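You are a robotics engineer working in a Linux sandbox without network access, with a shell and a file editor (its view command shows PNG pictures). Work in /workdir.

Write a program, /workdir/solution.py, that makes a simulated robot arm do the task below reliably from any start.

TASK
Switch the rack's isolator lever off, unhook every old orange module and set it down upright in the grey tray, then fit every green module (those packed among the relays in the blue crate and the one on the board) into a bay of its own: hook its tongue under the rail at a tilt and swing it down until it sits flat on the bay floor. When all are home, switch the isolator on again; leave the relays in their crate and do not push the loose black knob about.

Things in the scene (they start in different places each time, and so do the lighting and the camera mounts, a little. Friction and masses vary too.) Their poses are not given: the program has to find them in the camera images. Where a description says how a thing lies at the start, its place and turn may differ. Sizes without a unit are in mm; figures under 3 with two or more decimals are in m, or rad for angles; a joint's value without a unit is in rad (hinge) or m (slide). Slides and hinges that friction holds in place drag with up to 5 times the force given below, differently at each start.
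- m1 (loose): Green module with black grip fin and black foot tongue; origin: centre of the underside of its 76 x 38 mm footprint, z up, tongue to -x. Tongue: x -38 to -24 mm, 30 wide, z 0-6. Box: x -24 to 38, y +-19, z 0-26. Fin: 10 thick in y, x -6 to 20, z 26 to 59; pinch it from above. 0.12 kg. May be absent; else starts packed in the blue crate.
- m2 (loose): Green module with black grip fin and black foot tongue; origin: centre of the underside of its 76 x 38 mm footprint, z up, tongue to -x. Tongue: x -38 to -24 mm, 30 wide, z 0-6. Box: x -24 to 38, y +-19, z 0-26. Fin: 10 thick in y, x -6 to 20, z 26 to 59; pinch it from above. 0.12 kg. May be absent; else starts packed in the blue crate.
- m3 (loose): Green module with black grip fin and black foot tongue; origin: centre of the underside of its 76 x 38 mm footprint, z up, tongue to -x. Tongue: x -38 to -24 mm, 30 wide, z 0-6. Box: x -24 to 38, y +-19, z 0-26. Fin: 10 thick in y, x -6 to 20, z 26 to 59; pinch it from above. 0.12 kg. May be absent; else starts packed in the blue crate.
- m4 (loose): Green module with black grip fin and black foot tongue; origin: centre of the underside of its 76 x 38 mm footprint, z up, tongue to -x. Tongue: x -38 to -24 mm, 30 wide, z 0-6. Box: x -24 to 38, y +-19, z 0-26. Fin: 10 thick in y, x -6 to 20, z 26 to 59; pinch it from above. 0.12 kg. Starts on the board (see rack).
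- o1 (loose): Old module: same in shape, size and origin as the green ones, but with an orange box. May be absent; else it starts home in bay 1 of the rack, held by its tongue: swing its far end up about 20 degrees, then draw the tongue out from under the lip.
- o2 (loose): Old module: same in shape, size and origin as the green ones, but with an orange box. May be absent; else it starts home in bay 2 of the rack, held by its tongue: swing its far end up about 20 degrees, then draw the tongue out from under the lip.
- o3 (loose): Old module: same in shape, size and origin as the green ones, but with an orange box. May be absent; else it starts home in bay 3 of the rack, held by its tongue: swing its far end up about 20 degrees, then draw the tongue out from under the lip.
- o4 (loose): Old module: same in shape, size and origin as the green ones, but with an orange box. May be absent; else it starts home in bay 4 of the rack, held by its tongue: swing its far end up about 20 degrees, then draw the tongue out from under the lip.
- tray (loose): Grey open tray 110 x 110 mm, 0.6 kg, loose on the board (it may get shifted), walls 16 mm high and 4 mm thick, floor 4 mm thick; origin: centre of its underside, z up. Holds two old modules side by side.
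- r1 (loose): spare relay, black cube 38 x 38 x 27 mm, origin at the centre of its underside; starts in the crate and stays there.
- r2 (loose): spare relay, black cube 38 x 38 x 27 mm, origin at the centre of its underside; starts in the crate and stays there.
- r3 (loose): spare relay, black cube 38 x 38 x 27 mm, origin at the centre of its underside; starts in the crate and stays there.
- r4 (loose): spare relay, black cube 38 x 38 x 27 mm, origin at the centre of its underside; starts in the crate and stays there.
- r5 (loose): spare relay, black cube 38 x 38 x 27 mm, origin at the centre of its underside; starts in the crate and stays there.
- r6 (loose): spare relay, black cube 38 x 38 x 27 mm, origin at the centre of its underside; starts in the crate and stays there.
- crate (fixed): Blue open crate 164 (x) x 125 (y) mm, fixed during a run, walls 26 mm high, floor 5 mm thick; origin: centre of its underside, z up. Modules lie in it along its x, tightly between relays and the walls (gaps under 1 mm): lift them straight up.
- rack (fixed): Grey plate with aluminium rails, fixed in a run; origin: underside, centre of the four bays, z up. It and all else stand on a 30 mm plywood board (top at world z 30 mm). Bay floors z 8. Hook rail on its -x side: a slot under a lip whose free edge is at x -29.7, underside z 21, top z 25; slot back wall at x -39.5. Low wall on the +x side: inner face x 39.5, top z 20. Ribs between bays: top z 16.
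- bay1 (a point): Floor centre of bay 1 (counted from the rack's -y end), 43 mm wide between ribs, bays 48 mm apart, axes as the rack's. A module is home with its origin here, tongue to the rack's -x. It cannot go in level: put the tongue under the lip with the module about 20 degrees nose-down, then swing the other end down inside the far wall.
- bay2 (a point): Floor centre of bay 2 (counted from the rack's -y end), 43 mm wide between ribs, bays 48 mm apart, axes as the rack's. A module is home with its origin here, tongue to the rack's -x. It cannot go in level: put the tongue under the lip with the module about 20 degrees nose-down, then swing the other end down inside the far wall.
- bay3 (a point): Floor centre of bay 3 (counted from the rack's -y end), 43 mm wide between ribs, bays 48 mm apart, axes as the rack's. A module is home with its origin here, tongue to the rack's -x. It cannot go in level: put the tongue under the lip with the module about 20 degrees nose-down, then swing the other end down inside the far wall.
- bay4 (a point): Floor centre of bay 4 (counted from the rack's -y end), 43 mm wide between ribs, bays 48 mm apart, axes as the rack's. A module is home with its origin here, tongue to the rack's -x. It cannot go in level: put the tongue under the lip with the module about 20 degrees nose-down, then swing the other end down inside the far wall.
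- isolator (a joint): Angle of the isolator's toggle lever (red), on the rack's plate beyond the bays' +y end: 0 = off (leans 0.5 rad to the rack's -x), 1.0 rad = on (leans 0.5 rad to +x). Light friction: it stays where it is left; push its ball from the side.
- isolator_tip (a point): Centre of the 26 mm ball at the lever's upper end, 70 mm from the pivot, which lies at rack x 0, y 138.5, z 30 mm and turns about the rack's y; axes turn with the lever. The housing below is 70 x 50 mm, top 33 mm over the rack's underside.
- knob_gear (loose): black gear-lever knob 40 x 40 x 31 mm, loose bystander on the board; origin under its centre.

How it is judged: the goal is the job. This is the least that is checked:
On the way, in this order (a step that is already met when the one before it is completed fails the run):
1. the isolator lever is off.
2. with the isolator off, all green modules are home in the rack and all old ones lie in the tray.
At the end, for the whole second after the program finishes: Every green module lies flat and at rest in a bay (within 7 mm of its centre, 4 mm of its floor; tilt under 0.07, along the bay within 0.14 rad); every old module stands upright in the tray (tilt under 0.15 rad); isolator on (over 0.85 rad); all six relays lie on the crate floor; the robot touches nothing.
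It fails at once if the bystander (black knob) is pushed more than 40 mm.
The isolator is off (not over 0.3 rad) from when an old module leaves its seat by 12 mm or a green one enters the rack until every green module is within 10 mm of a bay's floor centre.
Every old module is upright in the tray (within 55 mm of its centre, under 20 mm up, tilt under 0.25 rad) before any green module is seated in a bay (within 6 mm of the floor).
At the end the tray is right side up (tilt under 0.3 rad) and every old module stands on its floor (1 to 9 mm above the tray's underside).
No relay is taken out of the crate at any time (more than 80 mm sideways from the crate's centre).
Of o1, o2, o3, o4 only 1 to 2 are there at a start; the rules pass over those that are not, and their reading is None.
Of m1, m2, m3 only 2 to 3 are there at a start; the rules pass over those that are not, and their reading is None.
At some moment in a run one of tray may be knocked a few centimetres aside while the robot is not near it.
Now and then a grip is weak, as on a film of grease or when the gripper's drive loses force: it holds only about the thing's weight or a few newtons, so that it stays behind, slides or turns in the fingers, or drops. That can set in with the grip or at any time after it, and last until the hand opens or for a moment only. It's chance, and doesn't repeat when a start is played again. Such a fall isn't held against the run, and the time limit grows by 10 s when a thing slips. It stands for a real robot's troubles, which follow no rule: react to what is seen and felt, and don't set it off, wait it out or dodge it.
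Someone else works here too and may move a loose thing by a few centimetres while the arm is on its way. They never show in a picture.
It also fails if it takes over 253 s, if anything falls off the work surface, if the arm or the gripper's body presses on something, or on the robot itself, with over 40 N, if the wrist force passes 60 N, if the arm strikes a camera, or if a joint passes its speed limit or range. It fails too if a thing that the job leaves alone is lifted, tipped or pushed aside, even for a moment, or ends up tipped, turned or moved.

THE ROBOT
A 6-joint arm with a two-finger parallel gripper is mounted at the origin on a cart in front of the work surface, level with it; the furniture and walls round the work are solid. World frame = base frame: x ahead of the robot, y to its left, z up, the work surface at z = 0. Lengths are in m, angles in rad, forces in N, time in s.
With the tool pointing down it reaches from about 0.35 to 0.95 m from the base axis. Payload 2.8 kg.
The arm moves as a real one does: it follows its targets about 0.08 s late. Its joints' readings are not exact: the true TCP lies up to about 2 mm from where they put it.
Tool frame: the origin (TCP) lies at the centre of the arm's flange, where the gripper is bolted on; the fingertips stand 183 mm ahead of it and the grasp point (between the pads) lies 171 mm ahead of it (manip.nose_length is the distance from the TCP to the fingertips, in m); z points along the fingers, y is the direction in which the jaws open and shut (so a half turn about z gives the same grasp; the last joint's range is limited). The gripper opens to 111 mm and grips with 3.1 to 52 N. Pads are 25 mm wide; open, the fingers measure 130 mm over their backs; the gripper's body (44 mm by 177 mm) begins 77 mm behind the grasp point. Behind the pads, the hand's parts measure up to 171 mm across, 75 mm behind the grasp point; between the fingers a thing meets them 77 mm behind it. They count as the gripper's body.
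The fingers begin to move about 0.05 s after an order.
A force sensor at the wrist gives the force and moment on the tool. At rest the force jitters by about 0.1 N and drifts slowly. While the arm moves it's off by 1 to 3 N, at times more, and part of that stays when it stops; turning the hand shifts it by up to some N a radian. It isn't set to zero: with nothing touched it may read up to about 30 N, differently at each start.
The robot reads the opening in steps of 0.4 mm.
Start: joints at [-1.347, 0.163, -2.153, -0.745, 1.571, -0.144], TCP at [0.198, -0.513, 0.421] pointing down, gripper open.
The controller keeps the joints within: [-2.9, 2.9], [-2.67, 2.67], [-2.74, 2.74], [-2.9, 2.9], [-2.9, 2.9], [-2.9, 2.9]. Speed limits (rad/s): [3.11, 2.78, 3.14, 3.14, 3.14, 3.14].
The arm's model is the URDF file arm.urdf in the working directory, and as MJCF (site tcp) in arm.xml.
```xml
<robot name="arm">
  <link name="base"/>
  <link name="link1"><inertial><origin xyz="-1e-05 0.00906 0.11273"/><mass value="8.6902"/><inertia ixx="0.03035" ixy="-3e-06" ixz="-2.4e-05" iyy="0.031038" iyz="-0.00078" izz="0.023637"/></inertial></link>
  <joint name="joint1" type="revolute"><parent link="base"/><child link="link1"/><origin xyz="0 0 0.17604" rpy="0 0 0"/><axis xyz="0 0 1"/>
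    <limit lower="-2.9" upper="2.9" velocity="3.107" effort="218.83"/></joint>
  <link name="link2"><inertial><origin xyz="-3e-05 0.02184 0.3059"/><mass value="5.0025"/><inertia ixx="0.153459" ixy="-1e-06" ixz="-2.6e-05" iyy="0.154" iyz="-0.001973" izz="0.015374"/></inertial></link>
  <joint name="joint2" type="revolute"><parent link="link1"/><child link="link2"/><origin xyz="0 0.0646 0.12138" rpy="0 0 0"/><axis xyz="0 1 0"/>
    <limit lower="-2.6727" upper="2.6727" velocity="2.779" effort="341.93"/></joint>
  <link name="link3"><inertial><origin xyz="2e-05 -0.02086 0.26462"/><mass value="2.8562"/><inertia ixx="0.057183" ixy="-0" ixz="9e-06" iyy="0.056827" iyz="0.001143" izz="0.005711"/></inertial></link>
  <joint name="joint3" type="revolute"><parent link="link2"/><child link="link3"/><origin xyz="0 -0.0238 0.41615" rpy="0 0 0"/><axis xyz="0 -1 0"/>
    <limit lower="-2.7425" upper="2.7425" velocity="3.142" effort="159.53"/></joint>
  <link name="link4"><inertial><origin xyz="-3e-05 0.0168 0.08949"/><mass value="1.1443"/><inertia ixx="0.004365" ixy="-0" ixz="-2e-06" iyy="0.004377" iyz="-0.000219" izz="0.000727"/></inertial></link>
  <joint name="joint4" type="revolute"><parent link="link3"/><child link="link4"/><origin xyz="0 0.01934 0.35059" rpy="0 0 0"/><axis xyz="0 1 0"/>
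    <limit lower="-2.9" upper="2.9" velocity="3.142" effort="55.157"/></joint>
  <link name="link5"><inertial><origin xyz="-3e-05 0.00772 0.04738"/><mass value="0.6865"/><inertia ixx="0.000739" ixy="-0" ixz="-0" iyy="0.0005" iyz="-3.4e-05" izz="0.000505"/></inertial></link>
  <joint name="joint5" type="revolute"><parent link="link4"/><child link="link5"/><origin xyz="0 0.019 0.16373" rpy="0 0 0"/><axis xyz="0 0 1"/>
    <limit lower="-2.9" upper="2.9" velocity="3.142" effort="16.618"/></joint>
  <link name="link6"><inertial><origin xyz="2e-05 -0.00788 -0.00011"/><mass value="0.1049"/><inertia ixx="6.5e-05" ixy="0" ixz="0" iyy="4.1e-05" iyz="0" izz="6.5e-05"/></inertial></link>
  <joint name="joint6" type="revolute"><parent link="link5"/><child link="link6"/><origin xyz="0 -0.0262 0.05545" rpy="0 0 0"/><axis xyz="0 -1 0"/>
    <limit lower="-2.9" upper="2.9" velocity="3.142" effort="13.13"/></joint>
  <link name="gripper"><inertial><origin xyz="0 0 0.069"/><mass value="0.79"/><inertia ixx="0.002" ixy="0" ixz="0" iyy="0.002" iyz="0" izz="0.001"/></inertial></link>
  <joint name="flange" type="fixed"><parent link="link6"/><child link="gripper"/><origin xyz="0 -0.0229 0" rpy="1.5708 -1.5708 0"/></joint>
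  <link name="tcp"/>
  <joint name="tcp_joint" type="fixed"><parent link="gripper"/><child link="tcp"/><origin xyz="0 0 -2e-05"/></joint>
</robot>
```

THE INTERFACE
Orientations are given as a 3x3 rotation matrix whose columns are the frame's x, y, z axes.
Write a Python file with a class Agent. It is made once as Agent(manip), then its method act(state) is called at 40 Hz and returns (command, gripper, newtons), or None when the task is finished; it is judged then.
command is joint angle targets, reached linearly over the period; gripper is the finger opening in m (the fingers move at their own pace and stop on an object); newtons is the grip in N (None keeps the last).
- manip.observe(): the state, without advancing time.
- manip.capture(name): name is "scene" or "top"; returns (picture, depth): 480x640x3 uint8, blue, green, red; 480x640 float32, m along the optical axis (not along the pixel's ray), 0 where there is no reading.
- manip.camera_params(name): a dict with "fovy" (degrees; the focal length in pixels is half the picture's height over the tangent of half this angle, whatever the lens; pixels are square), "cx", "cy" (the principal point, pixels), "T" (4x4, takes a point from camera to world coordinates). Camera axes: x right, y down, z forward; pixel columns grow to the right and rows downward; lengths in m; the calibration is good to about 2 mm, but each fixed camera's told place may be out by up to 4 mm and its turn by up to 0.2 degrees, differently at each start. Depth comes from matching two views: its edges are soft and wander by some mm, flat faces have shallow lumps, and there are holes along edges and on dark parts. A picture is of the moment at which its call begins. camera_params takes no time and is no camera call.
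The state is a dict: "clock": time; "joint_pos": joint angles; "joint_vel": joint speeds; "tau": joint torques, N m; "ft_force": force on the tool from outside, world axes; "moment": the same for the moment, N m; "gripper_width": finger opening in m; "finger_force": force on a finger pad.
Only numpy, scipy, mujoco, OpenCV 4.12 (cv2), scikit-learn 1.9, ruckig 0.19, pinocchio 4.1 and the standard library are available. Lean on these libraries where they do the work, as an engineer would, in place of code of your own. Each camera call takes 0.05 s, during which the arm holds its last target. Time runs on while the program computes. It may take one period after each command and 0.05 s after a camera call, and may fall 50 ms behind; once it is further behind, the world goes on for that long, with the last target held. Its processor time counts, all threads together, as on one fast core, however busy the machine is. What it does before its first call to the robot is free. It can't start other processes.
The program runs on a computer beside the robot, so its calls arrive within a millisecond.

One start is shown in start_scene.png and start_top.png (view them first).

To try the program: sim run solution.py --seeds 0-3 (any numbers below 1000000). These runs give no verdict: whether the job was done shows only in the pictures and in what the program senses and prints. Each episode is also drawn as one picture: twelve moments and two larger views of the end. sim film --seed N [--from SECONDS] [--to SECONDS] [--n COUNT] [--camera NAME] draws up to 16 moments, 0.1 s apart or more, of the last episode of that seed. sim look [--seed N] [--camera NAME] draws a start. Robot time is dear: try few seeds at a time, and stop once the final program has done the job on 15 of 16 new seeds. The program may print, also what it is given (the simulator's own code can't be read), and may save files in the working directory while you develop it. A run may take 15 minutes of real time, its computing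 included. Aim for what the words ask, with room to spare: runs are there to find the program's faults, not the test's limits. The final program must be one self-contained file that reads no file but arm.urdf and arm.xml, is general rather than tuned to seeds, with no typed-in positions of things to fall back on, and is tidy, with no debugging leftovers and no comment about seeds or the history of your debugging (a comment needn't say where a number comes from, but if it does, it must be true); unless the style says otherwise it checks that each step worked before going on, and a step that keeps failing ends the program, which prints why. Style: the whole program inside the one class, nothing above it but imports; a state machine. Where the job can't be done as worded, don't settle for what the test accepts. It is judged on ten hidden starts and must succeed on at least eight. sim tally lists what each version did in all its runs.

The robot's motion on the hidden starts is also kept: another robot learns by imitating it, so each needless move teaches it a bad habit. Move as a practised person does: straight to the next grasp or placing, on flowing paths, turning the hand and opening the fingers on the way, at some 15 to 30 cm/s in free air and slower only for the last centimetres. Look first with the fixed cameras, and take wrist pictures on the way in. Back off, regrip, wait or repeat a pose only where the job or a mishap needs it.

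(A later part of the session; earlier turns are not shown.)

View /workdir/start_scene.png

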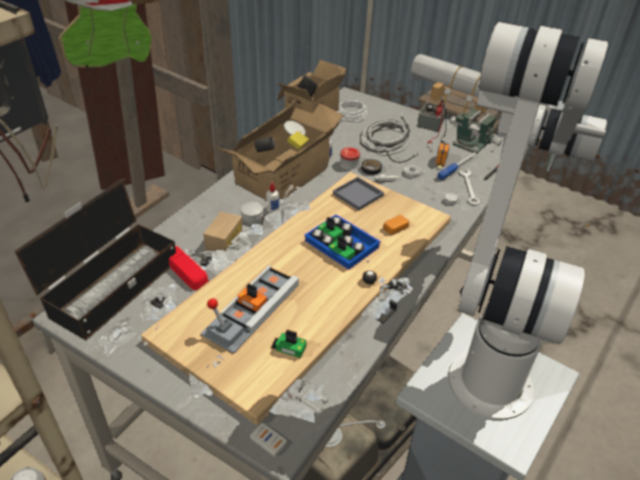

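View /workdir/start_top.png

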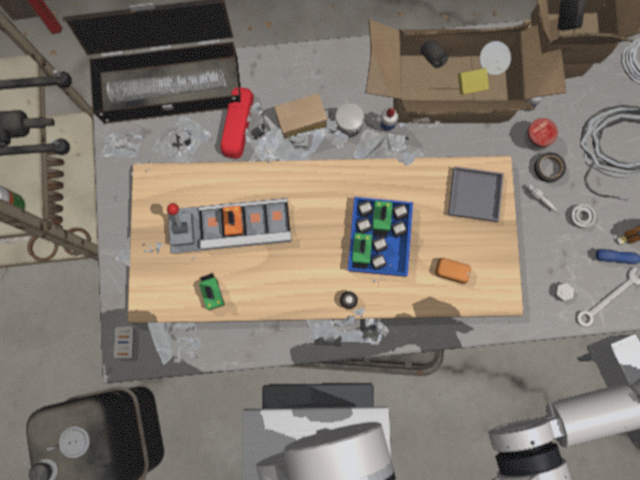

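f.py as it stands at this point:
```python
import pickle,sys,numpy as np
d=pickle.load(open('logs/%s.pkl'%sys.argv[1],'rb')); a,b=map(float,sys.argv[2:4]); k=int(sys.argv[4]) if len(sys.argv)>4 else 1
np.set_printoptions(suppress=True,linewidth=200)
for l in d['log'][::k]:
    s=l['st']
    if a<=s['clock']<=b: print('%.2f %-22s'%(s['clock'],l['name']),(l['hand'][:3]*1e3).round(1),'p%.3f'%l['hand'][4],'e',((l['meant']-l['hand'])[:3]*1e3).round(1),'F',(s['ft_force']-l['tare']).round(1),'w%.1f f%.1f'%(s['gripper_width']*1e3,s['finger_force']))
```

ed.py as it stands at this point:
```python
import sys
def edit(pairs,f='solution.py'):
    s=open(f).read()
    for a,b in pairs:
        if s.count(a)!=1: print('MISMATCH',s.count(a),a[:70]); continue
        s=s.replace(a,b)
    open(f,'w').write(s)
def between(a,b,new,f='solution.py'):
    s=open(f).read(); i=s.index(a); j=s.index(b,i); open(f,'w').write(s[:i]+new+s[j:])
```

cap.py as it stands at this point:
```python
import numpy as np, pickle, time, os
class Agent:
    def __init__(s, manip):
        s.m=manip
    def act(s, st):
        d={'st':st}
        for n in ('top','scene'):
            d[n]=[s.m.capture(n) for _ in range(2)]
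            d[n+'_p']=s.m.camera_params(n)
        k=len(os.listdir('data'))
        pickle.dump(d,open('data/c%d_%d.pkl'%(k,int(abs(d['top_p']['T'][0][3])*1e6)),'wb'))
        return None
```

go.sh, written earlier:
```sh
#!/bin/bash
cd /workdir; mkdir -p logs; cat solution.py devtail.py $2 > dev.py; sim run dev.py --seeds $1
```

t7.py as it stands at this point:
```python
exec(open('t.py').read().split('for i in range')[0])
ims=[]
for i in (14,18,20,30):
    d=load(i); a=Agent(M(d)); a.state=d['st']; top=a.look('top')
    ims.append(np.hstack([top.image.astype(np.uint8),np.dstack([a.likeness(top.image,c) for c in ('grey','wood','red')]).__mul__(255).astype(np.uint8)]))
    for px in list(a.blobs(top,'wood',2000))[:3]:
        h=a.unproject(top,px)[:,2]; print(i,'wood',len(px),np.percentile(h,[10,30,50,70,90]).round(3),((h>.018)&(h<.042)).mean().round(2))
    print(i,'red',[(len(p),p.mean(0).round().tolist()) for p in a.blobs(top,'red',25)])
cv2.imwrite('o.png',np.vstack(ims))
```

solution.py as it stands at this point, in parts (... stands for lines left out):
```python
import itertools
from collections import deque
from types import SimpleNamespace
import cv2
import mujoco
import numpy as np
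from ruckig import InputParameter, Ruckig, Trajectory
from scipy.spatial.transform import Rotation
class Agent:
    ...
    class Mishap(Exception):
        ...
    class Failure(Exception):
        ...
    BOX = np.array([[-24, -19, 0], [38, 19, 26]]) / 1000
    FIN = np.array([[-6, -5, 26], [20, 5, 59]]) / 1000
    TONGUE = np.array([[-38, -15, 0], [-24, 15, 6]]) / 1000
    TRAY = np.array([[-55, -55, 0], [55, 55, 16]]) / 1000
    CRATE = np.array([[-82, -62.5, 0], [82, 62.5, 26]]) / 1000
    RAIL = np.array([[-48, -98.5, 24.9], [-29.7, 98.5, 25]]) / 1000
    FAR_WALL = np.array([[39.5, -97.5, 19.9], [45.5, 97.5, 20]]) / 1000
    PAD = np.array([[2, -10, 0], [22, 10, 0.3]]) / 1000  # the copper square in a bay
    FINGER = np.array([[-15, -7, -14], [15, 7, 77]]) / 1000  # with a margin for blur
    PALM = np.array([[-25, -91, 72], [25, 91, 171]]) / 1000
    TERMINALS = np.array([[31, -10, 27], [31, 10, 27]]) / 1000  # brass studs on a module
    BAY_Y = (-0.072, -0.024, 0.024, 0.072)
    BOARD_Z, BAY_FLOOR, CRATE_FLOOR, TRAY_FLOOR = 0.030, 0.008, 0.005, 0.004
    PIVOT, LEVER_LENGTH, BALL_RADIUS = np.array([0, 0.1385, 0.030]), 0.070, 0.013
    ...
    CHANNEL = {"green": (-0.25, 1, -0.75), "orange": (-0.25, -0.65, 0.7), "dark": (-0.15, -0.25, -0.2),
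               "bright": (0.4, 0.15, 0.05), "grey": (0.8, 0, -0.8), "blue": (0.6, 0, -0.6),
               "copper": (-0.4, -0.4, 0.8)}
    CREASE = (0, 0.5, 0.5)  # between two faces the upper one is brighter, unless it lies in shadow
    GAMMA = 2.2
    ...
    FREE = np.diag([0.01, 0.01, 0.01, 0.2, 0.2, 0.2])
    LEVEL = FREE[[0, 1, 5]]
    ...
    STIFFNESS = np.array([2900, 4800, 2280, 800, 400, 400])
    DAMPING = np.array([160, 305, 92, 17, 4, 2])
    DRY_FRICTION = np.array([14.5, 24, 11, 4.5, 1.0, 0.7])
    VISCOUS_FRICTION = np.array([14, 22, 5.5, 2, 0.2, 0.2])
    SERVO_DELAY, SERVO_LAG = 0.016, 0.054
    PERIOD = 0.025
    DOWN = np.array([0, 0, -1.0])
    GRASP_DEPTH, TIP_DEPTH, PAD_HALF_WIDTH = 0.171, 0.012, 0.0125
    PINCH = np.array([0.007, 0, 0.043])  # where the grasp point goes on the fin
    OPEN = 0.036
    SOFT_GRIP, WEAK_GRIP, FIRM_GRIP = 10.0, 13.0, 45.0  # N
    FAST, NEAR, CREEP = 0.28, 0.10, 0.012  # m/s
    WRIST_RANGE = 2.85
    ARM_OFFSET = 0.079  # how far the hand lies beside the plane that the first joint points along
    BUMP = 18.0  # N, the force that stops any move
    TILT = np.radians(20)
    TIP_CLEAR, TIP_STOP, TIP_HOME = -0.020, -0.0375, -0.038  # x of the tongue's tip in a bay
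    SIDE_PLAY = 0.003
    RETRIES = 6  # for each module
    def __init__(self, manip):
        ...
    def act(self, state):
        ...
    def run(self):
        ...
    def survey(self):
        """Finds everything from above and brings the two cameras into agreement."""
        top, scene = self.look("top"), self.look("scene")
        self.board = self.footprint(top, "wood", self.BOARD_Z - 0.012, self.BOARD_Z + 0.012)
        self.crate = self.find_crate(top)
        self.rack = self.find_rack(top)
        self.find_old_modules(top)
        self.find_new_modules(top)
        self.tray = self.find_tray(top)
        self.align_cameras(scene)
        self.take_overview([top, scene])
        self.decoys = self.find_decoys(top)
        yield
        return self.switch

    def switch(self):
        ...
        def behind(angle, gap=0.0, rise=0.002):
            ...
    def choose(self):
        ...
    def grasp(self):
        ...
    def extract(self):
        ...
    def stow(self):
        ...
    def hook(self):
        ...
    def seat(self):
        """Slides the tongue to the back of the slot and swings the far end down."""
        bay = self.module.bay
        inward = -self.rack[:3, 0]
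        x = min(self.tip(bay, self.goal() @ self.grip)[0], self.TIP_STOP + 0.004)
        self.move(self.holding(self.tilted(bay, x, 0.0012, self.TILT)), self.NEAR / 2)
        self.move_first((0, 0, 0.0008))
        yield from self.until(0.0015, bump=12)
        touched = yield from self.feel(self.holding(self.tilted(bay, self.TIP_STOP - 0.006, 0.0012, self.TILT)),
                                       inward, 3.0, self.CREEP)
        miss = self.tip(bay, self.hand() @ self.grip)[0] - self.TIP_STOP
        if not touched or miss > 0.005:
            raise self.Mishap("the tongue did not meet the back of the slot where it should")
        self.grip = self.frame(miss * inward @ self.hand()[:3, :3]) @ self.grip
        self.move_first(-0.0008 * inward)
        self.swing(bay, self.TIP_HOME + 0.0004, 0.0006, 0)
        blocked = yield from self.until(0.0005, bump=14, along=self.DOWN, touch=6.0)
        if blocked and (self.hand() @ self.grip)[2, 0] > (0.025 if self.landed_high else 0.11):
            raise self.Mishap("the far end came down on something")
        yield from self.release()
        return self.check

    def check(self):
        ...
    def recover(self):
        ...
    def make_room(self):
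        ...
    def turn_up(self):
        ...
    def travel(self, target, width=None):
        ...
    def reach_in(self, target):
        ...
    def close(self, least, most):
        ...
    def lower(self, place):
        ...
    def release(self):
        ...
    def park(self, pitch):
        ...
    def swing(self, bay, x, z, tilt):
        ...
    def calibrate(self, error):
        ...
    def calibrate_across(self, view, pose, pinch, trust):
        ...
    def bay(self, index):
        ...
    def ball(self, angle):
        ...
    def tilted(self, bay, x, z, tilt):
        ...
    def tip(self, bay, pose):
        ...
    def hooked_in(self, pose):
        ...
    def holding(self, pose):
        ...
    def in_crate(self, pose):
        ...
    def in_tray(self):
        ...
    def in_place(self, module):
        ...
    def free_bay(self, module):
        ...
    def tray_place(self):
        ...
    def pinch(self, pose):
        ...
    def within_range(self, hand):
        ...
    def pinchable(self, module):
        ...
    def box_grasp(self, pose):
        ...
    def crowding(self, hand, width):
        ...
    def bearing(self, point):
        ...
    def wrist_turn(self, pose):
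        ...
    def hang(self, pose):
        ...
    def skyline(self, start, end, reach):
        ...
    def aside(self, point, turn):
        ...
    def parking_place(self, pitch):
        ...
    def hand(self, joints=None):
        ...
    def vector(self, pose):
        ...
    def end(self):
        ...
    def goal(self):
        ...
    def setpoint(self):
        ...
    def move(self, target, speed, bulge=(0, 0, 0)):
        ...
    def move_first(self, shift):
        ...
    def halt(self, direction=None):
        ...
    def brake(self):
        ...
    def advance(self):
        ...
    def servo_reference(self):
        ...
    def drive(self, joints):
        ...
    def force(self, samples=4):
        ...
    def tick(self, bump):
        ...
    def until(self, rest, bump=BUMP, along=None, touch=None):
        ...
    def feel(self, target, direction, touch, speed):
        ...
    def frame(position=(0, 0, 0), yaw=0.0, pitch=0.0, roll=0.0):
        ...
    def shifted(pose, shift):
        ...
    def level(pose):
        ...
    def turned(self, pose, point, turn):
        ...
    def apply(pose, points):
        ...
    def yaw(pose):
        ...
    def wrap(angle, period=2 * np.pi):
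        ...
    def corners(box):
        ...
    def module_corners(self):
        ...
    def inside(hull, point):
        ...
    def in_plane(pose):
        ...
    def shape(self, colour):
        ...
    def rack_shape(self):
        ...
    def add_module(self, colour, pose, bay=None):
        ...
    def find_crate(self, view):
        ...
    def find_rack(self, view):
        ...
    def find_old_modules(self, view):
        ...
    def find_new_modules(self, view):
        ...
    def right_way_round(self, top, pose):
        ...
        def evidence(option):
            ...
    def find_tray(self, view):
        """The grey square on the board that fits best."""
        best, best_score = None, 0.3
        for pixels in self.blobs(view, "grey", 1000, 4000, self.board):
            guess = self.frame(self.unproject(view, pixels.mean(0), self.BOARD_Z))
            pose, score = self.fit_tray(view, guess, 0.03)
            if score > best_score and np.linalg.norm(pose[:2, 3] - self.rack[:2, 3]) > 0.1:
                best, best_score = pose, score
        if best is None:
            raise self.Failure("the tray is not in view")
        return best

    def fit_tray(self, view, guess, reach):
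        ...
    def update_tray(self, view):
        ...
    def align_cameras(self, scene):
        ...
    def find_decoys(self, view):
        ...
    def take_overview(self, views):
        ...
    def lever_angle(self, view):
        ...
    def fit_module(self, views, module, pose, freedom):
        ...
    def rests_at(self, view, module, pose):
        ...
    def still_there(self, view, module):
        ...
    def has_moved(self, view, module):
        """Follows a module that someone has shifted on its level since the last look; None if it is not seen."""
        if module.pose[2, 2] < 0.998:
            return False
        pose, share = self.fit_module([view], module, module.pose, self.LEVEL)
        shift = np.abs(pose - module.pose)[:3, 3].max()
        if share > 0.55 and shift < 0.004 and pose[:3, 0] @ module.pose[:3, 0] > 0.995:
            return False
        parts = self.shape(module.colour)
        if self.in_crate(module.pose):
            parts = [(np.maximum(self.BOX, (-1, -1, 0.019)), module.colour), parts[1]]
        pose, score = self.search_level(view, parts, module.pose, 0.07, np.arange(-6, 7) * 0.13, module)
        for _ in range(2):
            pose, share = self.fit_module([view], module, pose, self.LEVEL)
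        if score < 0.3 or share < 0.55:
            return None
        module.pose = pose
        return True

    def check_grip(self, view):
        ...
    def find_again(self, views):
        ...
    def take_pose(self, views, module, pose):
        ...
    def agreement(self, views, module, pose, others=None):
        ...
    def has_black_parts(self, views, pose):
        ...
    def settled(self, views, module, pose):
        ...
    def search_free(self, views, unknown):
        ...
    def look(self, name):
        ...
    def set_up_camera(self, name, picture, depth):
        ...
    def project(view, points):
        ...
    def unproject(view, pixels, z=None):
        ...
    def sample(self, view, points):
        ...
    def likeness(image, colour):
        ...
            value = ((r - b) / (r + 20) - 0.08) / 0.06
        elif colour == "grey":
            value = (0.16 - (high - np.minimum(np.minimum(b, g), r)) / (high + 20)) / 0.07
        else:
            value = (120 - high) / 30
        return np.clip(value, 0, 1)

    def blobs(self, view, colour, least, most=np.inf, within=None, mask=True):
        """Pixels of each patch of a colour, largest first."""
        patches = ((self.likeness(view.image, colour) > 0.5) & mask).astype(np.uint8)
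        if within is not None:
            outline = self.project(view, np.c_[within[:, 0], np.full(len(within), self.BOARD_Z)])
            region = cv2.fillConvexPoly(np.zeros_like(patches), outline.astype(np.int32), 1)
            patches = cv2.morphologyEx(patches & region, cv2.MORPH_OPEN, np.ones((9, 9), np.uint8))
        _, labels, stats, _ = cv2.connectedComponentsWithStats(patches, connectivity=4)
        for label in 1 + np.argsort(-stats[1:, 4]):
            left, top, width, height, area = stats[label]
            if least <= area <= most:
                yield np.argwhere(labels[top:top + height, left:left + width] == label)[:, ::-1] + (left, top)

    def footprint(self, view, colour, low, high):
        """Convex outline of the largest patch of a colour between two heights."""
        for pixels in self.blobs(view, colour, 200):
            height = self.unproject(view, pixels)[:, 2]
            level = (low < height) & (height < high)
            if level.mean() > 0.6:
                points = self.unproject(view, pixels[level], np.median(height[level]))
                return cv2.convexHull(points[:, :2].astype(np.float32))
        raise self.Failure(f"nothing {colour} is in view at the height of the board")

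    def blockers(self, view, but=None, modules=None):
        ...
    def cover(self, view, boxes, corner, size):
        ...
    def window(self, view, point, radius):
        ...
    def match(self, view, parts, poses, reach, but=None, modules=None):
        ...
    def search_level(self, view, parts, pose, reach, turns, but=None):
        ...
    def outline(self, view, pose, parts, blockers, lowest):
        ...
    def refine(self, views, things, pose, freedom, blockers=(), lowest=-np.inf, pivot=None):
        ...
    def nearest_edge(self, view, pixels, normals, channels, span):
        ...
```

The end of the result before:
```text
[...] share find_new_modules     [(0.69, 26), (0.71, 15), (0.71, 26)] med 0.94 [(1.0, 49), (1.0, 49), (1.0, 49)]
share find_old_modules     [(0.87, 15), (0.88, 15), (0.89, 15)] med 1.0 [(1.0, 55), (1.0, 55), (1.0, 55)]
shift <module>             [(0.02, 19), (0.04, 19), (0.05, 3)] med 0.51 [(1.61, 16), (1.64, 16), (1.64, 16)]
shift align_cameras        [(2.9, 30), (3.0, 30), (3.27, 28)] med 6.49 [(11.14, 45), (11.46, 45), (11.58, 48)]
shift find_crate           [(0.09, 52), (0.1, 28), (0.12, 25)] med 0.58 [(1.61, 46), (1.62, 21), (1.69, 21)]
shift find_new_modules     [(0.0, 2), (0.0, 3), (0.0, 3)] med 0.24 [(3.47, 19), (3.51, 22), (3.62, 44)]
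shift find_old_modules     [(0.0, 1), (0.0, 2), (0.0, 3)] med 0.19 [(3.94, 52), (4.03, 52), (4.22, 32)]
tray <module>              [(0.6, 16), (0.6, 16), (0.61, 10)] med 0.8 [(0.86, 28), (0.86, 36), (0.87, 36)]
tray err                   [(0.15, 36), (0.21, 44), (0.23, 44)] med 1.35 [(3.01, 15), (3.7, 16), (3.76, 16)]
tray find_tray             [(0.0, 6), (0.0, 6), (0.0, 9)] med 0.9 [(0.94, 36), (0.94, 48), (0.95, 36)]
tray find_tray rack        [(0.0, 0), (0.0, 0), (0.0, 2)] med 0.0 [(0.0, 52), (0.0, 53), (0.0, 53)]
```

```bash
cd /workdir && cat > t7.py <<'E'
exec(open('t.py').read().split('for i in range')[0])
ims=[]
for i in (11,28,30,54):
    d=load(i); a=Agent(M(d)); a.act(d['st']); top=a.look('top'); im=top.image.clip(0,255).astype(np.uint8)
    cv2.polylines(im,[a.project(top,np.c_[a.board[:,0],np.full(len(a.board),.03)]).astype(np.int32)],True,(255,0,255))
    ims.append(np.hstack([im,np.dstack([a.likeness(top.image,'grey'),a.likeness(top.image,'wood')*.6,a.likeness(top.image,'orange')]).__mul__(255).astype(np.uint8)])[60:400])
cv2.imwrite('o.png',np.vstack(ims))
E
python t7.py; ./go.sh 401-402; f=logs/$(ls data | grep '^c15_' | sed 's/c15_//;s/.pkl//').txt; echo $f; grep -A4 'scene grasp' $f | grep -E 'LOOK|has_moved|search' | cut -c1-120
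```

View /workdir/o.png

```text
seed 401: ran (48.55 s, 0.25 s of it while the program computed)
  peaks (forces smoothed over 0.04 s; joint_speed as a share of its limit): {'wrist_N': 19.96, 'joint_speed': 0.62}; upsets: ['m4 was moved 19 mm at 2.9 s']
  printed:
    39.6 s, seat: the far end came down on something.
    key 276111 done [np.True_, True, True, True] tries [0, 0, 1, 0] lever 1 bias [ 2.7 -1.6  0. ]
seed 402: ran (65.6 s, 0.33 s of it while the program computed)
  peaks (forces smoothed over 0.04 s; joint_speed as a share of its limit): {'wrist_N': 26.78, 'joint_speed': 0.61}; upsets: ['m4 was moved 20 mm at 2.0 s']
  printed:
    43.0 s, hook: the grip went weak on lifting.
    key 255037 done [np.True_, np.True_, True, True, True, True] tries [0, 0, 0, 0, 0, 1] lever 1 bias [ 4.3 -1.8  0. ]
seed 401 drawn, picture: /workdir/pics/film_119_401.png
seed 402 drawn, picture: /workdir/pics/film_119_402.png
2 run
logs/255037.txt
7.19 LOOK 3 scene grasp
7.19   refine has_moved d [-0.4  0.3  0. ] [ 0.     0.    -0.002] share 0.862
8.79 LOOK 4 scene grasp
12.77 LOOK 5 scene stow
16.44 LOOK 7 scene grasp
16.44   refine has_moved d [-0.5  1.1  0. ] [0.    0.    0.027] share 0.771
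17.67 LOOK 8 scene grasp
21.29 LOOK 9 scene stow
24.67 LOOK 11 scene grasp
24.67   refine has_moved d [-0.1  1.5  0. ] [0.    0.    0.013] share 0.556
27.29 LOOK 12 scene hook
32.69 LOOK 14 scene grasp
32.69   refine has_moved d [0.9 0.6 0. ] [ 0.    0.   -0.06] share 0.642
35.22 LOOK 15 scene hook
40.69 LOOK 17 scene grasp
40.69   refine has_moved d [ 0.3 -1.1  0. ] [ 0.     0.    -0.016] share 0.727
43.89 LOOK 18 scene recover
44.12 LOOK 19 scene grasp
44.12   refine has_moved d [ 0.8 -0.2  0. ] [ 0.     0.    -0.026] share 0.763
47.09 LOOK 20 scene hook
51.42 LOOK 22 scene grasp
51.42   refine has_moved d [-8.7 -6.9  0. ] [0.    0.    0.055] share 0.379
51.42   search green [ 6.3 20.   0. ] 0.497
51.42   refine has_moved d [-0.1 -2.   0. ] [ 0.     0.    -0.227] share 0.984
51.42   refine has_moved d [-0.  0.  0.] [ 0.     0.    -0.017] share 1.0
52.82 LOOK 23 scene grasp
52.82   refine has_moved d [0. 0. 0.] [ 0.     0.    -0.003] share 0.869
55.89 LOOK 24 scene hook
```

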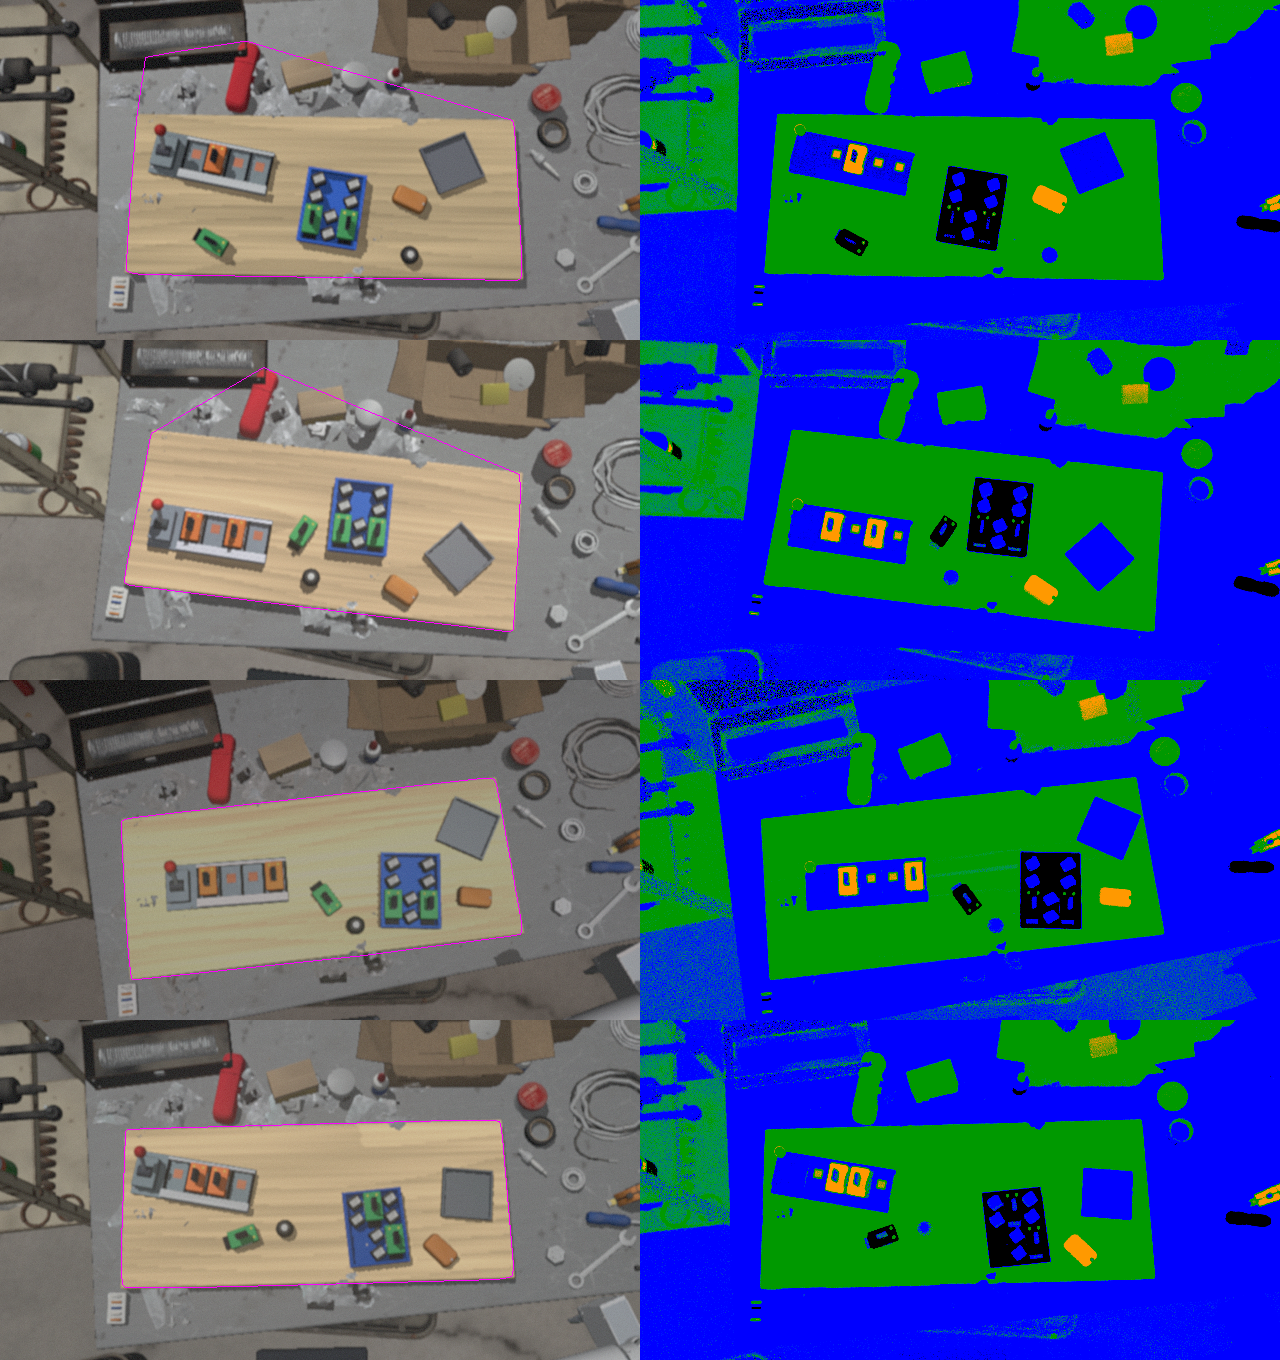

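```bash
cd /workdir && python - <<'E'
import glob,re,numpy as np
R=[]
for f in glob.glob('logs/*.txt'):
    L=open(f).read().split('\n')
    for i,l in enumerate(L):
        if 'refine has_moved' in l and 'LOOK' in L[i-1]:
            n=re.findall(r'\[([^\]]*)\]',l); d=np.array(n[0].split(),float); r=np.array(n[1].split(),float)
            R.append((float(l.split()[-1]),np.abs(d).max(),abs(r[2]),f[5:11],l.split()[0],L[i+1][6:60] if 'search' in L[i+1] else ''))
for r in sorted(R)[:32]: print(r)
print(len(R))
E
awk '$1>33 && $1<46' logs/276111.txt | grep -v find_again | cut -c1-120; python f.py 276111 36.8 39.8 4
```

```text
(0.17, np.float64(4.2), np.float64(0.033), '262760', '32.18', '  search green [-25.4  -9.1   0. ] 0.543')
(0.176, np.float64(0.6), np.float64(0.136), '258094', '46.28', '  search green [-3.5 12.6  0. ] 0.426')
(0.179, np.float64(6.3), np.float64(0.035), '272106', '40.45', '  search green [-12.5  18.3   0. ] 0.698')
(0.254, np.float64(3.3), np.float64(0.077), '249424', '32.48', '  search green [  2.7 -24.7   0. ] 0.548')
(0.379, np.float64(8.7), np.float64(0.055), '255037', '51.42', '  search green [ 6.3 20.   0. ] 0.497')
(0.42, np.float64(4.3), np.float64(0.078), '256623', '30.77', '  search green [ 20.6 -14.3   0. ] 0.513')
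(0.556, np.float64(1.5), np.float64(0.013), '255037', '24.67', '')
(0.642, np.float64(0.9), np.float64(0.06), '255037', '32.69', '')
(0.688, np.float64(0.2), np.float64(0.016), '260135', '63.38', '')
(0.7, np.float64(0.6), np.float64(0.062), '269854', '16.05', '')
(0.703, np.float64(0.8), np.float64(0.03), '247714', '44.74', '')
(0.704, np.float64(0.3), np.float64(0.009), '272106', '7.47', '')
(0.727, np.float64(1.1), np.float64(0.016), '255037', '40.69', '')
(0.729, np.float64(0.6), np.float64(0.042), '258094', '16.21', '')
(0.73, np.float64(1.3), np.float64(0.008), '274605', '7.55', '')
(0.742, np.float64(0.5), np.float64(0.026), '246590', '39.81', '')
(0.754, np.float64(1.0), np.float64(0.038), '272106', '24.27', '')
(0.758, np.float64(1.2), np.float64(0.001), '249424', '7.22', '')
(0.763, np.float64(0.8), np.float64(0.026), '255037', '44.12', '')
(0.767, np.float64(0.9), np.float64(0.01), '269854', '25.02', '')
(0.771, np.float64(1.1), np.float64(0.027), '255037', '16.44', '')
(0.772, np.float64(0.9), np.float64(0.025), '272106', '16.27', '')
(0.776, np.float64(0.3), np.float64(0.036), '253318', '34.34', '')
(0.782, np.float64(0.6), np.float64(0.027), '274605', '16.45', '')
(0.795, np.float64(0.9), np.float64(0.02), '256623', '6.37', '')
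(0.81, np.float64(1.6), np.float64(0.032), '274605', '25.75', '')
(0.815, np.float64(0.4), np.float64(0.04), '261136', '24.26', '')
(0.82, np.float64(0.7), np.float64(0.024), '260135', '55.45', '')
(0.821, np.float64(0.9), np.float64(0.007), '273884', '42.77', '')
(0.823, np.float64(0.6), np.float64(0.026), '276111', '16.23', '')
(0.825, np.float64(0.0), np.float64(0.013), '256623', '22.67', '')
(0.825, np.float64(0.6), np.float64(0.007), '273927', '41.40', '')
142
33.36 LOOK 14 scene grasp
33.36   refine has_moved d [0.1 0.2 0. ] [ 0.     0.    -0.023] share 0.955
36.16 LOOK 15 scene hook
36.16   refine check_grip d [ 1.1 -0.   0. ] [ 0.    -0.087  0.   ] share 0.652
36.16 GRIP2 [ -5.694   0.    -42.948] 0.087
37.86 FEEL True [ 0.  0. -1.] [-19.487  -0.069  -3.211]
37.86 LOWER -3.174
38.61 FEEL True [-0.99  -0.142 -0.   ] [-35.253  -0.169   1.746]
42.21 LOOK 16 top recover
42.21 LOOK 17 scene recover
42.21   search grey [-0.1  2.2  0. ] 0.616
42.21   refine fit_tray d [ 0.2 -1.   0. ] [ 0.     0.    -0.006] share 0.989
42.21    agree 0.452
42.21   refine settled d [ 0.6  0.2 -0. ] [0.    0.    0.003] share 0.924
36.86 hook/lower/lower       [627.2 214.8 113.8] p-0.261 e [-0.5  0.  -0.8] F [ 0.7  1.3 -1.4] w9.7 f45.0
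36.96 hook/lower/lower       [626.8 214.7 107.9] p-0.261 e [-0.3  0.1  1. ] F [-0.7  1.1 -0.5] w9.7 f45.0
37.06 hook/lower/lower       [626.6 214.6 103.8] p-0.262 e [-0.1  0.1  0.4] F [-0.   0.4 -0.2] w9.7 f45.0
37.16 hook/lower/lower/feel/feel [627.  214.7 100.9] p-0.264 e [-0.6  0.  -0.6] F [ 0.1  0.5 -0.6] w9.7 f45.0
37.26 hook/lower/lower/feel/feel [626.8 214.7  98.3] p-0.263 e [-0.4  0.1 -0.2] F [ 0.4  0.3 -1.3] w9.7 f45.0
37.36 hook/lower/lower/feel/feel [626.4 214.6  96.1] p-0.261 e [0.1 0.2 0.7] F [ 0.1  0.2 -0.7] w9.7 f45.0
37.46 hook/lower/lower/feel/feel [626.5 214.6  95.1] p-0.262 e [-0.   0.1  0.4] F [-0.   0.2 -0.8] w9.7 f45.0
37.56 hook/lower/lower/feel/feel [626.8 214.6  94.3] p-0.263 e [-0.3  0.1  0.1] F [-0.1  0.2 -0.8] w9.7 f45.0
37.66 hook/lower/lower/feel/feel [626.5 214.6  92.9] p-0.262 e [-0.1  0.1  0.3] F [-0.1  0.8 -0.8] w9.7 f45.0
37.76 hook/lower/lower/feel/feel [626.4 214.6  91.5] p-0.262 e [0.  0.1 0.4] F [-0.2  0.7 -0.1] w9.7 f45.0
37.86 seat                   [626.9 214.7  90.8] p-0.263 e [-0.5  0.  -0.1] F [-1.3 -0.3  4.8] w9.7 f45.0
37.96 seat                   [627.  214.7  90.9] p-0.264 e [-0.6  0.   0.3] F [1.3 0.4 2.6] w9.7 f45.0
38.06 seat                   [625.5 214.4  91.5] p-0.263 e [-0.   0.2  0.1] F [ 0.2  0.2 -0.8] w9.7 f45.0
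38.16 seat                   [622.1 214.2  91.9] p-0.262 e [ 0.4 -0.1 -0.2] F [ 0.1  0.3 -1. ] w9.7 f45.0
38.26 seat                   [618.1 213.9  92.2] p-0.263 e [ 0.3 -0.3 -0.4] F [-0.2  0.2 -0.6] w9.7 f45.0
38.36 seat/feel/feel         [614.7 213.1  92.1] p-0.262 e [ 0.3 -0.  -0.2] F [-0.3  0.2 -1.1] w9.7 f45.0
38.46 seat/feel/feel         [612.9 212.7  92.3] p-0.262 e [ 0.2  0.1 -0.3] F [-0.   0.2 -1.5] w9.7 f45.0
38.56 seat/feel/feel         [611.8 212.5  92.4] p-0.263 e [ 0.1  0.2 -0.5] F [ 0.   0.3 -0.9] w9.7 f45.0
38.66 seat                   [611.4 212.4  92.7] p-0.264 e [-0.   0.2 -0.7] F [ 1.   0.2 -2.3] w9.7 f45.0
38.76 seat                   [611.8 212.5  92.2] p-0.260 e [ 0.3  0.2 -0.3] F [ 0.1  0.4 -1.3] w9.7 f45.0
38.86 seat                   [612.9 213.   92.2] p-0.252 e [-0.3 -0.3 -0.5] F [-0.5 -0.  -1.7] w9.7 f45.0
38.96 seat                   [613.6 213.5  91.1] p-0.231 e [ 0.1 -0.6 -0.3] F [-0.4  0.2 -0.9] w9.7 f45.0
39.06 seat                   [614.6 213.8  89.3] p-0.198 e [ 0.6 -0.6  0.4] F [-0.3  0.7 -0.3] w9.7 f45.0
39.16 seat                   [616.5 213.6  88. ] p-0.164 e [ 0.4 -0.3  0.3] F [-0.3  1.  -0.4] w9.7 f45.0
39.26 seat                   [618.3 213.8  87. ] p-0.129 e [ 0.2 -0.2 -0.1] F [-0.2  0.5 -1.4] w9.7 f45.0
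39.36 seat                   [619.8 214.1  85.7] p-0.094 e [ 0.2 -0.3 -0.2] F [-0.1  0.6 -1.3] w9.7 f45.0
39.46 seat                   [621.3 214.3  84.1] p-0.058 e [ 0.2 -0.3 -0.2] F [ 0.1  0.3 -0.3] w9.7 f45.0
39.56 recover/release        [622.8 214.5  82.6] p-0.023 e [ 0.2 -0.3 -0.3] F [-3.9 -1.9  9. ] w9.7 f45.0
39.66 recover/release        [621.5 214.3  82.4] p-0.000 e [1.2 0.  0.6] F [-0.1  0.4  0.2] w12.6 f0.0
39.76 recover                [622.4 214.5  82.8] p0.001 e [ 0.1 -0.1  0.6] F [-0.1  0.3 -0.2] w23.1 f0.0
```

```bash
cd /workdir && python - <<'E'
import glob,re,numpy as np,pickle
R=[]
for f in glob.glob('logs/*.pkl'):
    d=pickle.load(open(f,'rb')); L=d['notes']
    for i,l in enumerate(L):
        if 'refine check_grip' in l and 'LOOK' in L[i-1]:
            t=float(l.split()[0]); n=re.findall(r'\[([^\]]*)\]',l); dd=np.array(n[0].split(),float); r=np.array(n[1].split(),float)
            ff=[]
            for x in d['log'][::-1]:
                if x['st']['clock']<=t:
                    if 'close' in x['name']: break
                    ff.append(x['st']['finger_force'])
            low=next((x.split()[-1] for x in L[i:] if 'LOWER' in x),'')
            R.append((float(abs(r[1])),dd.tolist(),float(l.split()[-1]),round(float(min(ff[:-3] or ff)),1),low,f[5:11],t,L[i-1].split()[-1]))
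for r in sorted(R)[::-1][:22]: print(r)
print(len(R)); print('weak'); 
for r in R:
    if r[3]<38: print(r)
E
```

```text
(0.087, [1.1, -0.0, 0.0], 0.652, 10.7, '-3.174', '276111', 36.16, 'hook')
(0.078, [-2.6, 0.0, 9.9], 0.079, 0.0, '-0.514', '249683', 37.02, 'hook')
(0.075, [5.2, 0.0, 1.0], 0.613, 45.0, '-1.988', '272104', 36.75, 'hook')
(0.068, [-0.2, 0.0, 4.8], 0.6, 45.0, '-0.342', '258094', 40.31, 'hook')
(0.066, [-2.3, 0.0, 5.1], 0.635, 45.0, '-0.685', '258094', 27.81, 'hook')
(0.059, [-1.6, 0.0, 3.3], 0.902, 44.6, '-1.344', '274605', 28.98, 'hook')
(0.056, [1.3, 0.0, 2.0], 0.641, 45.0, '-0.303', '273927', 36.38, 'hook')
(0.056, [-1.3, 0.0, 2.7], 0.78, 16.2, '-0.759', '274605', 38.23, 'hook')
(0.053, [0.6, -0.0, 1.8], 0.869, 45.0, '-0.539', '244010', 91.28, 'hook')
(0.053, [-1.2, 0.0, 2.1], 0.597, 45.0, '-1.275', '269854', 45.4, 'hook')
(0.052, [0.7, -0.0, 1.8], 0.871, 45.0, '-0.758', '256339', 49.53, 'hook')
(0.05, [1.1, 0.0, 5.2], 0.556, 45.0, '-0.298', '258094', 64.76, 'hook')
(0.05, [-4.0, -0.0, 0.8], 0.803, 10.2, '2.531', '255037', 12.77, 'stow')
(0.049, [1.0, 0.0, 2.0], 0.618, 45.0, '-0.789', '247675', 36.24, 'hook')
(0.049, [-0.1, -0.0, 2.0], 0.587, 45.0, '-0.658', '273927', 27.9, 'hook')
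(0.046, [0.1, -0.0, 2.6], 0.903, 45.0, '-0.875', '256339', 28.95, 'hook')
(0.043, [-3.6, 0.0, 0.4], 0.598, 45.0, '0.918', '249683', 22.82, 'stow')
(0.04, [-0.1, -0.0, 1.1], 0.78, 45.0, '-6.605', '274605', 45.83, 'hook')
(0.039, [0.8, 0.0, -3.9], 0.841, 11.7, '3.77', '272104', 28.45, 'hook')
(0.039, [-2.2, 0.0, 3.4], 0.812, 45.0, '-0.494', '272106', 43.27, 'hook')
(0.038, [1.3, -0.0, 1.5], 0.541, 45.0, '-0.951', '247675', 27.69, 'hook')
(0.037, [-0.1, -0.0, 1.7], 0.908, 40.5, '-6.102', '256339', 38.25, 'hook')
108
weak
(0.078, [-2.6, 0.0, 9.9], 0.079, 0.0, '-0.514', '249683', 37.02, 'hook')
(0.01, [-1.0, -0.0, 1.4], 0.781, 28.3, '-0.081', '271462', 24.14, 'stow')
(0.013, [-1.1, 0.0, 1.0], 0.816, 31.9, '-6.273', '271462', 61.54, 'hook')
(0.05, [-4.0, -0.0, 0.8], 0.803, 10.2, '2.531', '255037', 12.77, 'stow')
(0.087, [1.1, -0.0, 0.0], 0.652, 10.7, '-3.174', '276111', 36.16, 'hook')
(0.004, [-1.9, -0.0, 1.2], 0.842, 28.0, '-5.246', '249424', 35.92, 'hook')
(0.009, [-0.4, 0.0, -2.3], 0.608, 37.3, '0.636', '253318', 21.77, 'stow')
(0.0, [-0.7, 0.0, 1.3], 0.662, 20.5, '-4.974', '253318', 46.45, 'hook')
(0.018, [4.0, -0.0, -3.8], 0.973, 17.8, '-0.102', '247714', 24.48, 'stow')
(0.036, [-1.4, 0.0, -1.1], 0.802, 6.2, '2.447', '261136', 12.91, 'stow')
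(0.056, [-1.3, 0.0, 2.7], 0.78, 16.2, '-0.759', '274605', 38.23, 'hook')
(0.004, [-0.8, 0.0, 0.1], 0.74, 34.9, '0.055', '258094', 12.91, 'stow')
(0.036, [-2.7, 0.0, 8.0], 0.475, 12.8, '-0.48', '258094', 19.16, 'hook')
(0.0, [-1.8, 0.0, 2.4], 0.742, 20.5, '-0.755', '256339', 57.86, 'hook')
(0.039, [0.8, 0.0, -3.9], 0.841, 11.7, '3.77', '272104', 28.45, 'hook')
```

```bash
cd /workdir && cat > e.py <<'E'
from ed import *
edit([
("if share > 0.55 and shift < 0.004 and pose","if shift < 0.004 and share > 0.3 + 70 * shift and pose"),
("(0.025 if self.landed_high else 0.11)","(0.025 if self.landed_high else 0.13)"),
("""    def blobs(self, view, colour, least, most=np.inf, within=None, mask=True):
        \"\"\"Pixels of each patch of a colour, largest first.\"\"\"
        patches = ((self.likeness(view.image, colour) > 0.5) & mask).astype(np.uint8)
        if within is not None:
            outline = self.project(view, np.c_[within[:, 0], np.full(len(within), self.BOARD_Z)])
            region = cv2.fillConvexPoly(np.zeros_like(patches), outline.astype(np.int32), 1)
            patches = cv2.morphologyEx(patches & region, cv2.MORPH_OPEN, np.ones((9, 9), np.uint8))
""","""    def blobs(self, view, colour, least, most=np.inf, mask=True, thinnest=1):
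        \"\"\"Pixels of each patch of a colour, largest first.\"\"\"
        patches = ((self.likeness(view.image, colour) > 0.5) & mask).astype(np.uint8)
        patches = cv2.morphologyEx(patches, cv2.MORPH_OPEN, np.ones((thinnest, thinnest), np.uint8))
"""),
("""        best, best_score = None, 0.3
        for pixels in self.blobs(view, "grey", 1000, 4000, self.board):
""","""        outline = self.project(view, np.c_[self.board[:, 0], np.full(len(self.board), self.BOARD_Z)])
        on_board = cv2.fillConvexPoly(np.zeros(view.depth.shape, np.uint8), outline.astype(np.int32), 1) > 0
        best, best_score = None, 0.3
        for pixels in self.blobs(view, "grey", 1000, 4000, on_board, 9):
"""),
("        for pixels in self.blobs(view, colour, 200):\n","""        for pixels in self.blobs(view, colour, 200, mask=self.likeness(view.image, "red") < 0.5, thinnest=thinnest):
"""),
("def footprint(self, view, colour, low, high):","def footprint(self, view, colour, low, high, thinnest=1):"),
("self.BOARD_Z - 0.012, self.BOARD_Z + 0.012)","self.BOARD_Z - 0.012, self.BOARD_Z + 0.012, 3)"),
])
E
python e.py; awk 'length>120{print FNR" "length}' solution.py; sim run cap.py --seeds 540-599 | tail -1; python t6.py 0
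```

```text
60 run
ball px                    [(57.0, 14), (58.0, 14), (75.0, 54)] med 91.0 [(104.0, 79), (104.0, 90), (104.0, 90)]
board                      [(30.73, 44), (30.74, 4), (30.75, 4)] med 30.99 [(31.25, 64), (31.27, 80), (31.28, 80)]
cpu                        [(0.19, 71), (0.31, 0), (0.32, 108)] med 0.36 [(0.41, 112), (0.41, 115), (0.47, 71)]
crate dir                  [(0.98, 2), (0.98, 2), (0.98, 2)] med 0.99 [(1.0, 113), (1.0, 113), (1.0, 113)]
decoy px                   [(727.0, 35), (762.0, 35), (774.0, 75)] med 1563.0 [(1968.0, 67), (1983.0, 102), (1988.0, 67)]
end margin                 [(0.19, 87), (0.2, 87), (0.22, 75)] med 0.47 [(0.69, 61), (0.69, 61), (0.69, 105)]
green like                 [(1.0, 0), (1.0, 0), (1.0, 0)] med 1.0 [(1.0, 115), (1.0, 115), (1.0, 115)]
lever sc                   [(0.86, 65), (0.87, 98), (0.88, 98)] med 1.0 [(1.07, 89), (1.07, 99), (1.08, 63)]
lever top                  [(0.85, 7), (0.87, 3), (0.87, 58)] med 0.94 [(1.01, 80), (1.01, 85), (1.03, 32)]
old no                     [(-0.52, 22), (-0.52, 22), (-0.51, 18)] med -0.44 [(-0.31, 67), (-0.3, 40), (-0.3, 67)]
old yes                    [(0.39, 109), (0.4, 109), (0.42, 54)] med 0.55 [(0.65, 88), (0.67, 19), (0.68, 19)]
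orange like                [(0.81, 109), (0.9, 109), (1.0, 0)] med 1.0 [(1.0, 114), (1.0, 115), (1.0, 115)]
rail                       [(98.87, 30), (99.51, 30), (104.77, 100)] med 137.32 [(164.98, 83), (176.89, 68), (177.64, 68)]
repeat                     [(0.07, 87), (0.1, 43), (0.11, 55)] med 0.23 [(0.65, 27), (0.7, 91), (1.22, 5)]
scale sc                   [(99.38, 30), (99.38, 30), (99.48, 98)] med 100.07 [(100.73, 37), (100.73, 87), (100.74, 37)]
scale top                  [(99.28, 65), (99.3, 65), (99.34, 35)] med 99.96 [(100.83, 20), (100.93, 18), (100.94, 18)]
search align_cameras       [(0.25, 10), (0.25, 10), (0.26, 79)] med 0.41 [(0.6, 100), (0.61, 19), (0.61, 100)]
search find_new_modules    [(0.42, 52), (0.43, 66), (0.43, 66)] med 0.57 [(0.71, 96), (0.72, 115), (0.73, 115)]
share <module>             [(0.64, 67), (0.69, 67), (0.74, 47)] med 0.95 [(1.0, 112), (1.0, 113), (1.0, 113)]
share align_cameras        [(0.81, 47), (0.82, 47), (0.84, 70)] med 0.93 [(0.97, 89), (0.97, 108), (0.97, 108)]
share find_crate           [(0.42, 35), (0.43, 28), (0.43, 29)] med 0.73 [(1.0, 100), (1.0, 100), (1.0, 113)]
share find_new_modules     [(0.69, 26), (0.71, 15), (0.71, 26)] med 0.93 [(1.0, 89), (1.0, 112), (1.0, 112)]
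share find_old_modules     [(0.87, 15), (0.87, 88), (0.88, 15)] med 1.0 [(1.0, 115), (1.0, 115), (1.0, 115)]
shift <module>             [(0.0, 91), (0.01, 57), (0.02, 19)] med 0.49 [(1.86, 67), (2.16, 65), (2.27, 65)]
shift align_cameras        [(1.13, 57), (1.14, 57), (1.29, 114)] med 6.65 [(12.8, 81), (15.24, 99), (15.4, 99)]
shift find_crate           [(0.01, 62), (0.05, 57), (0.09, 52)] med 0.72 [(1.69, 21), (1.74, 70), (1.83, 70)]
shift find_new_modules     [(0.0, 2), (0.0, 3), (0.0, 3)] med 0.25 [(3.6, 113), (3.62, 44), (3.8, 81)]
shift find_old_modules     [(0.0, 1), (0.0, 2), (0.0, 3)] med 0.14 [(4.37, 103), (4.95, 71), (4.96, 71)]
tray <module>              [(0.55, 105), (0.55, 105), (0.56, 70)] med 0.8 [(0.87, 95), (0.87, 95), (0.88, 68)]
tray err                   [(0.03, 97), (0.06, 91), (0.15, 36)] med 1.28 [(3.76, 16), (3.89, 65), (3.93, 65)]
tray find_tray             [(0.0, 6), (0.0, 6), (0.0, 9)] med 0.9 [(0.94, 68), (0.94, 82), (0.95, 36)]
tray find_tray rack        [(0.0, 0), (0.0, 0), (0.0, 2)] med 0.0 [(0.0, 114), (0.0, 115), (0.0, 115)]
```

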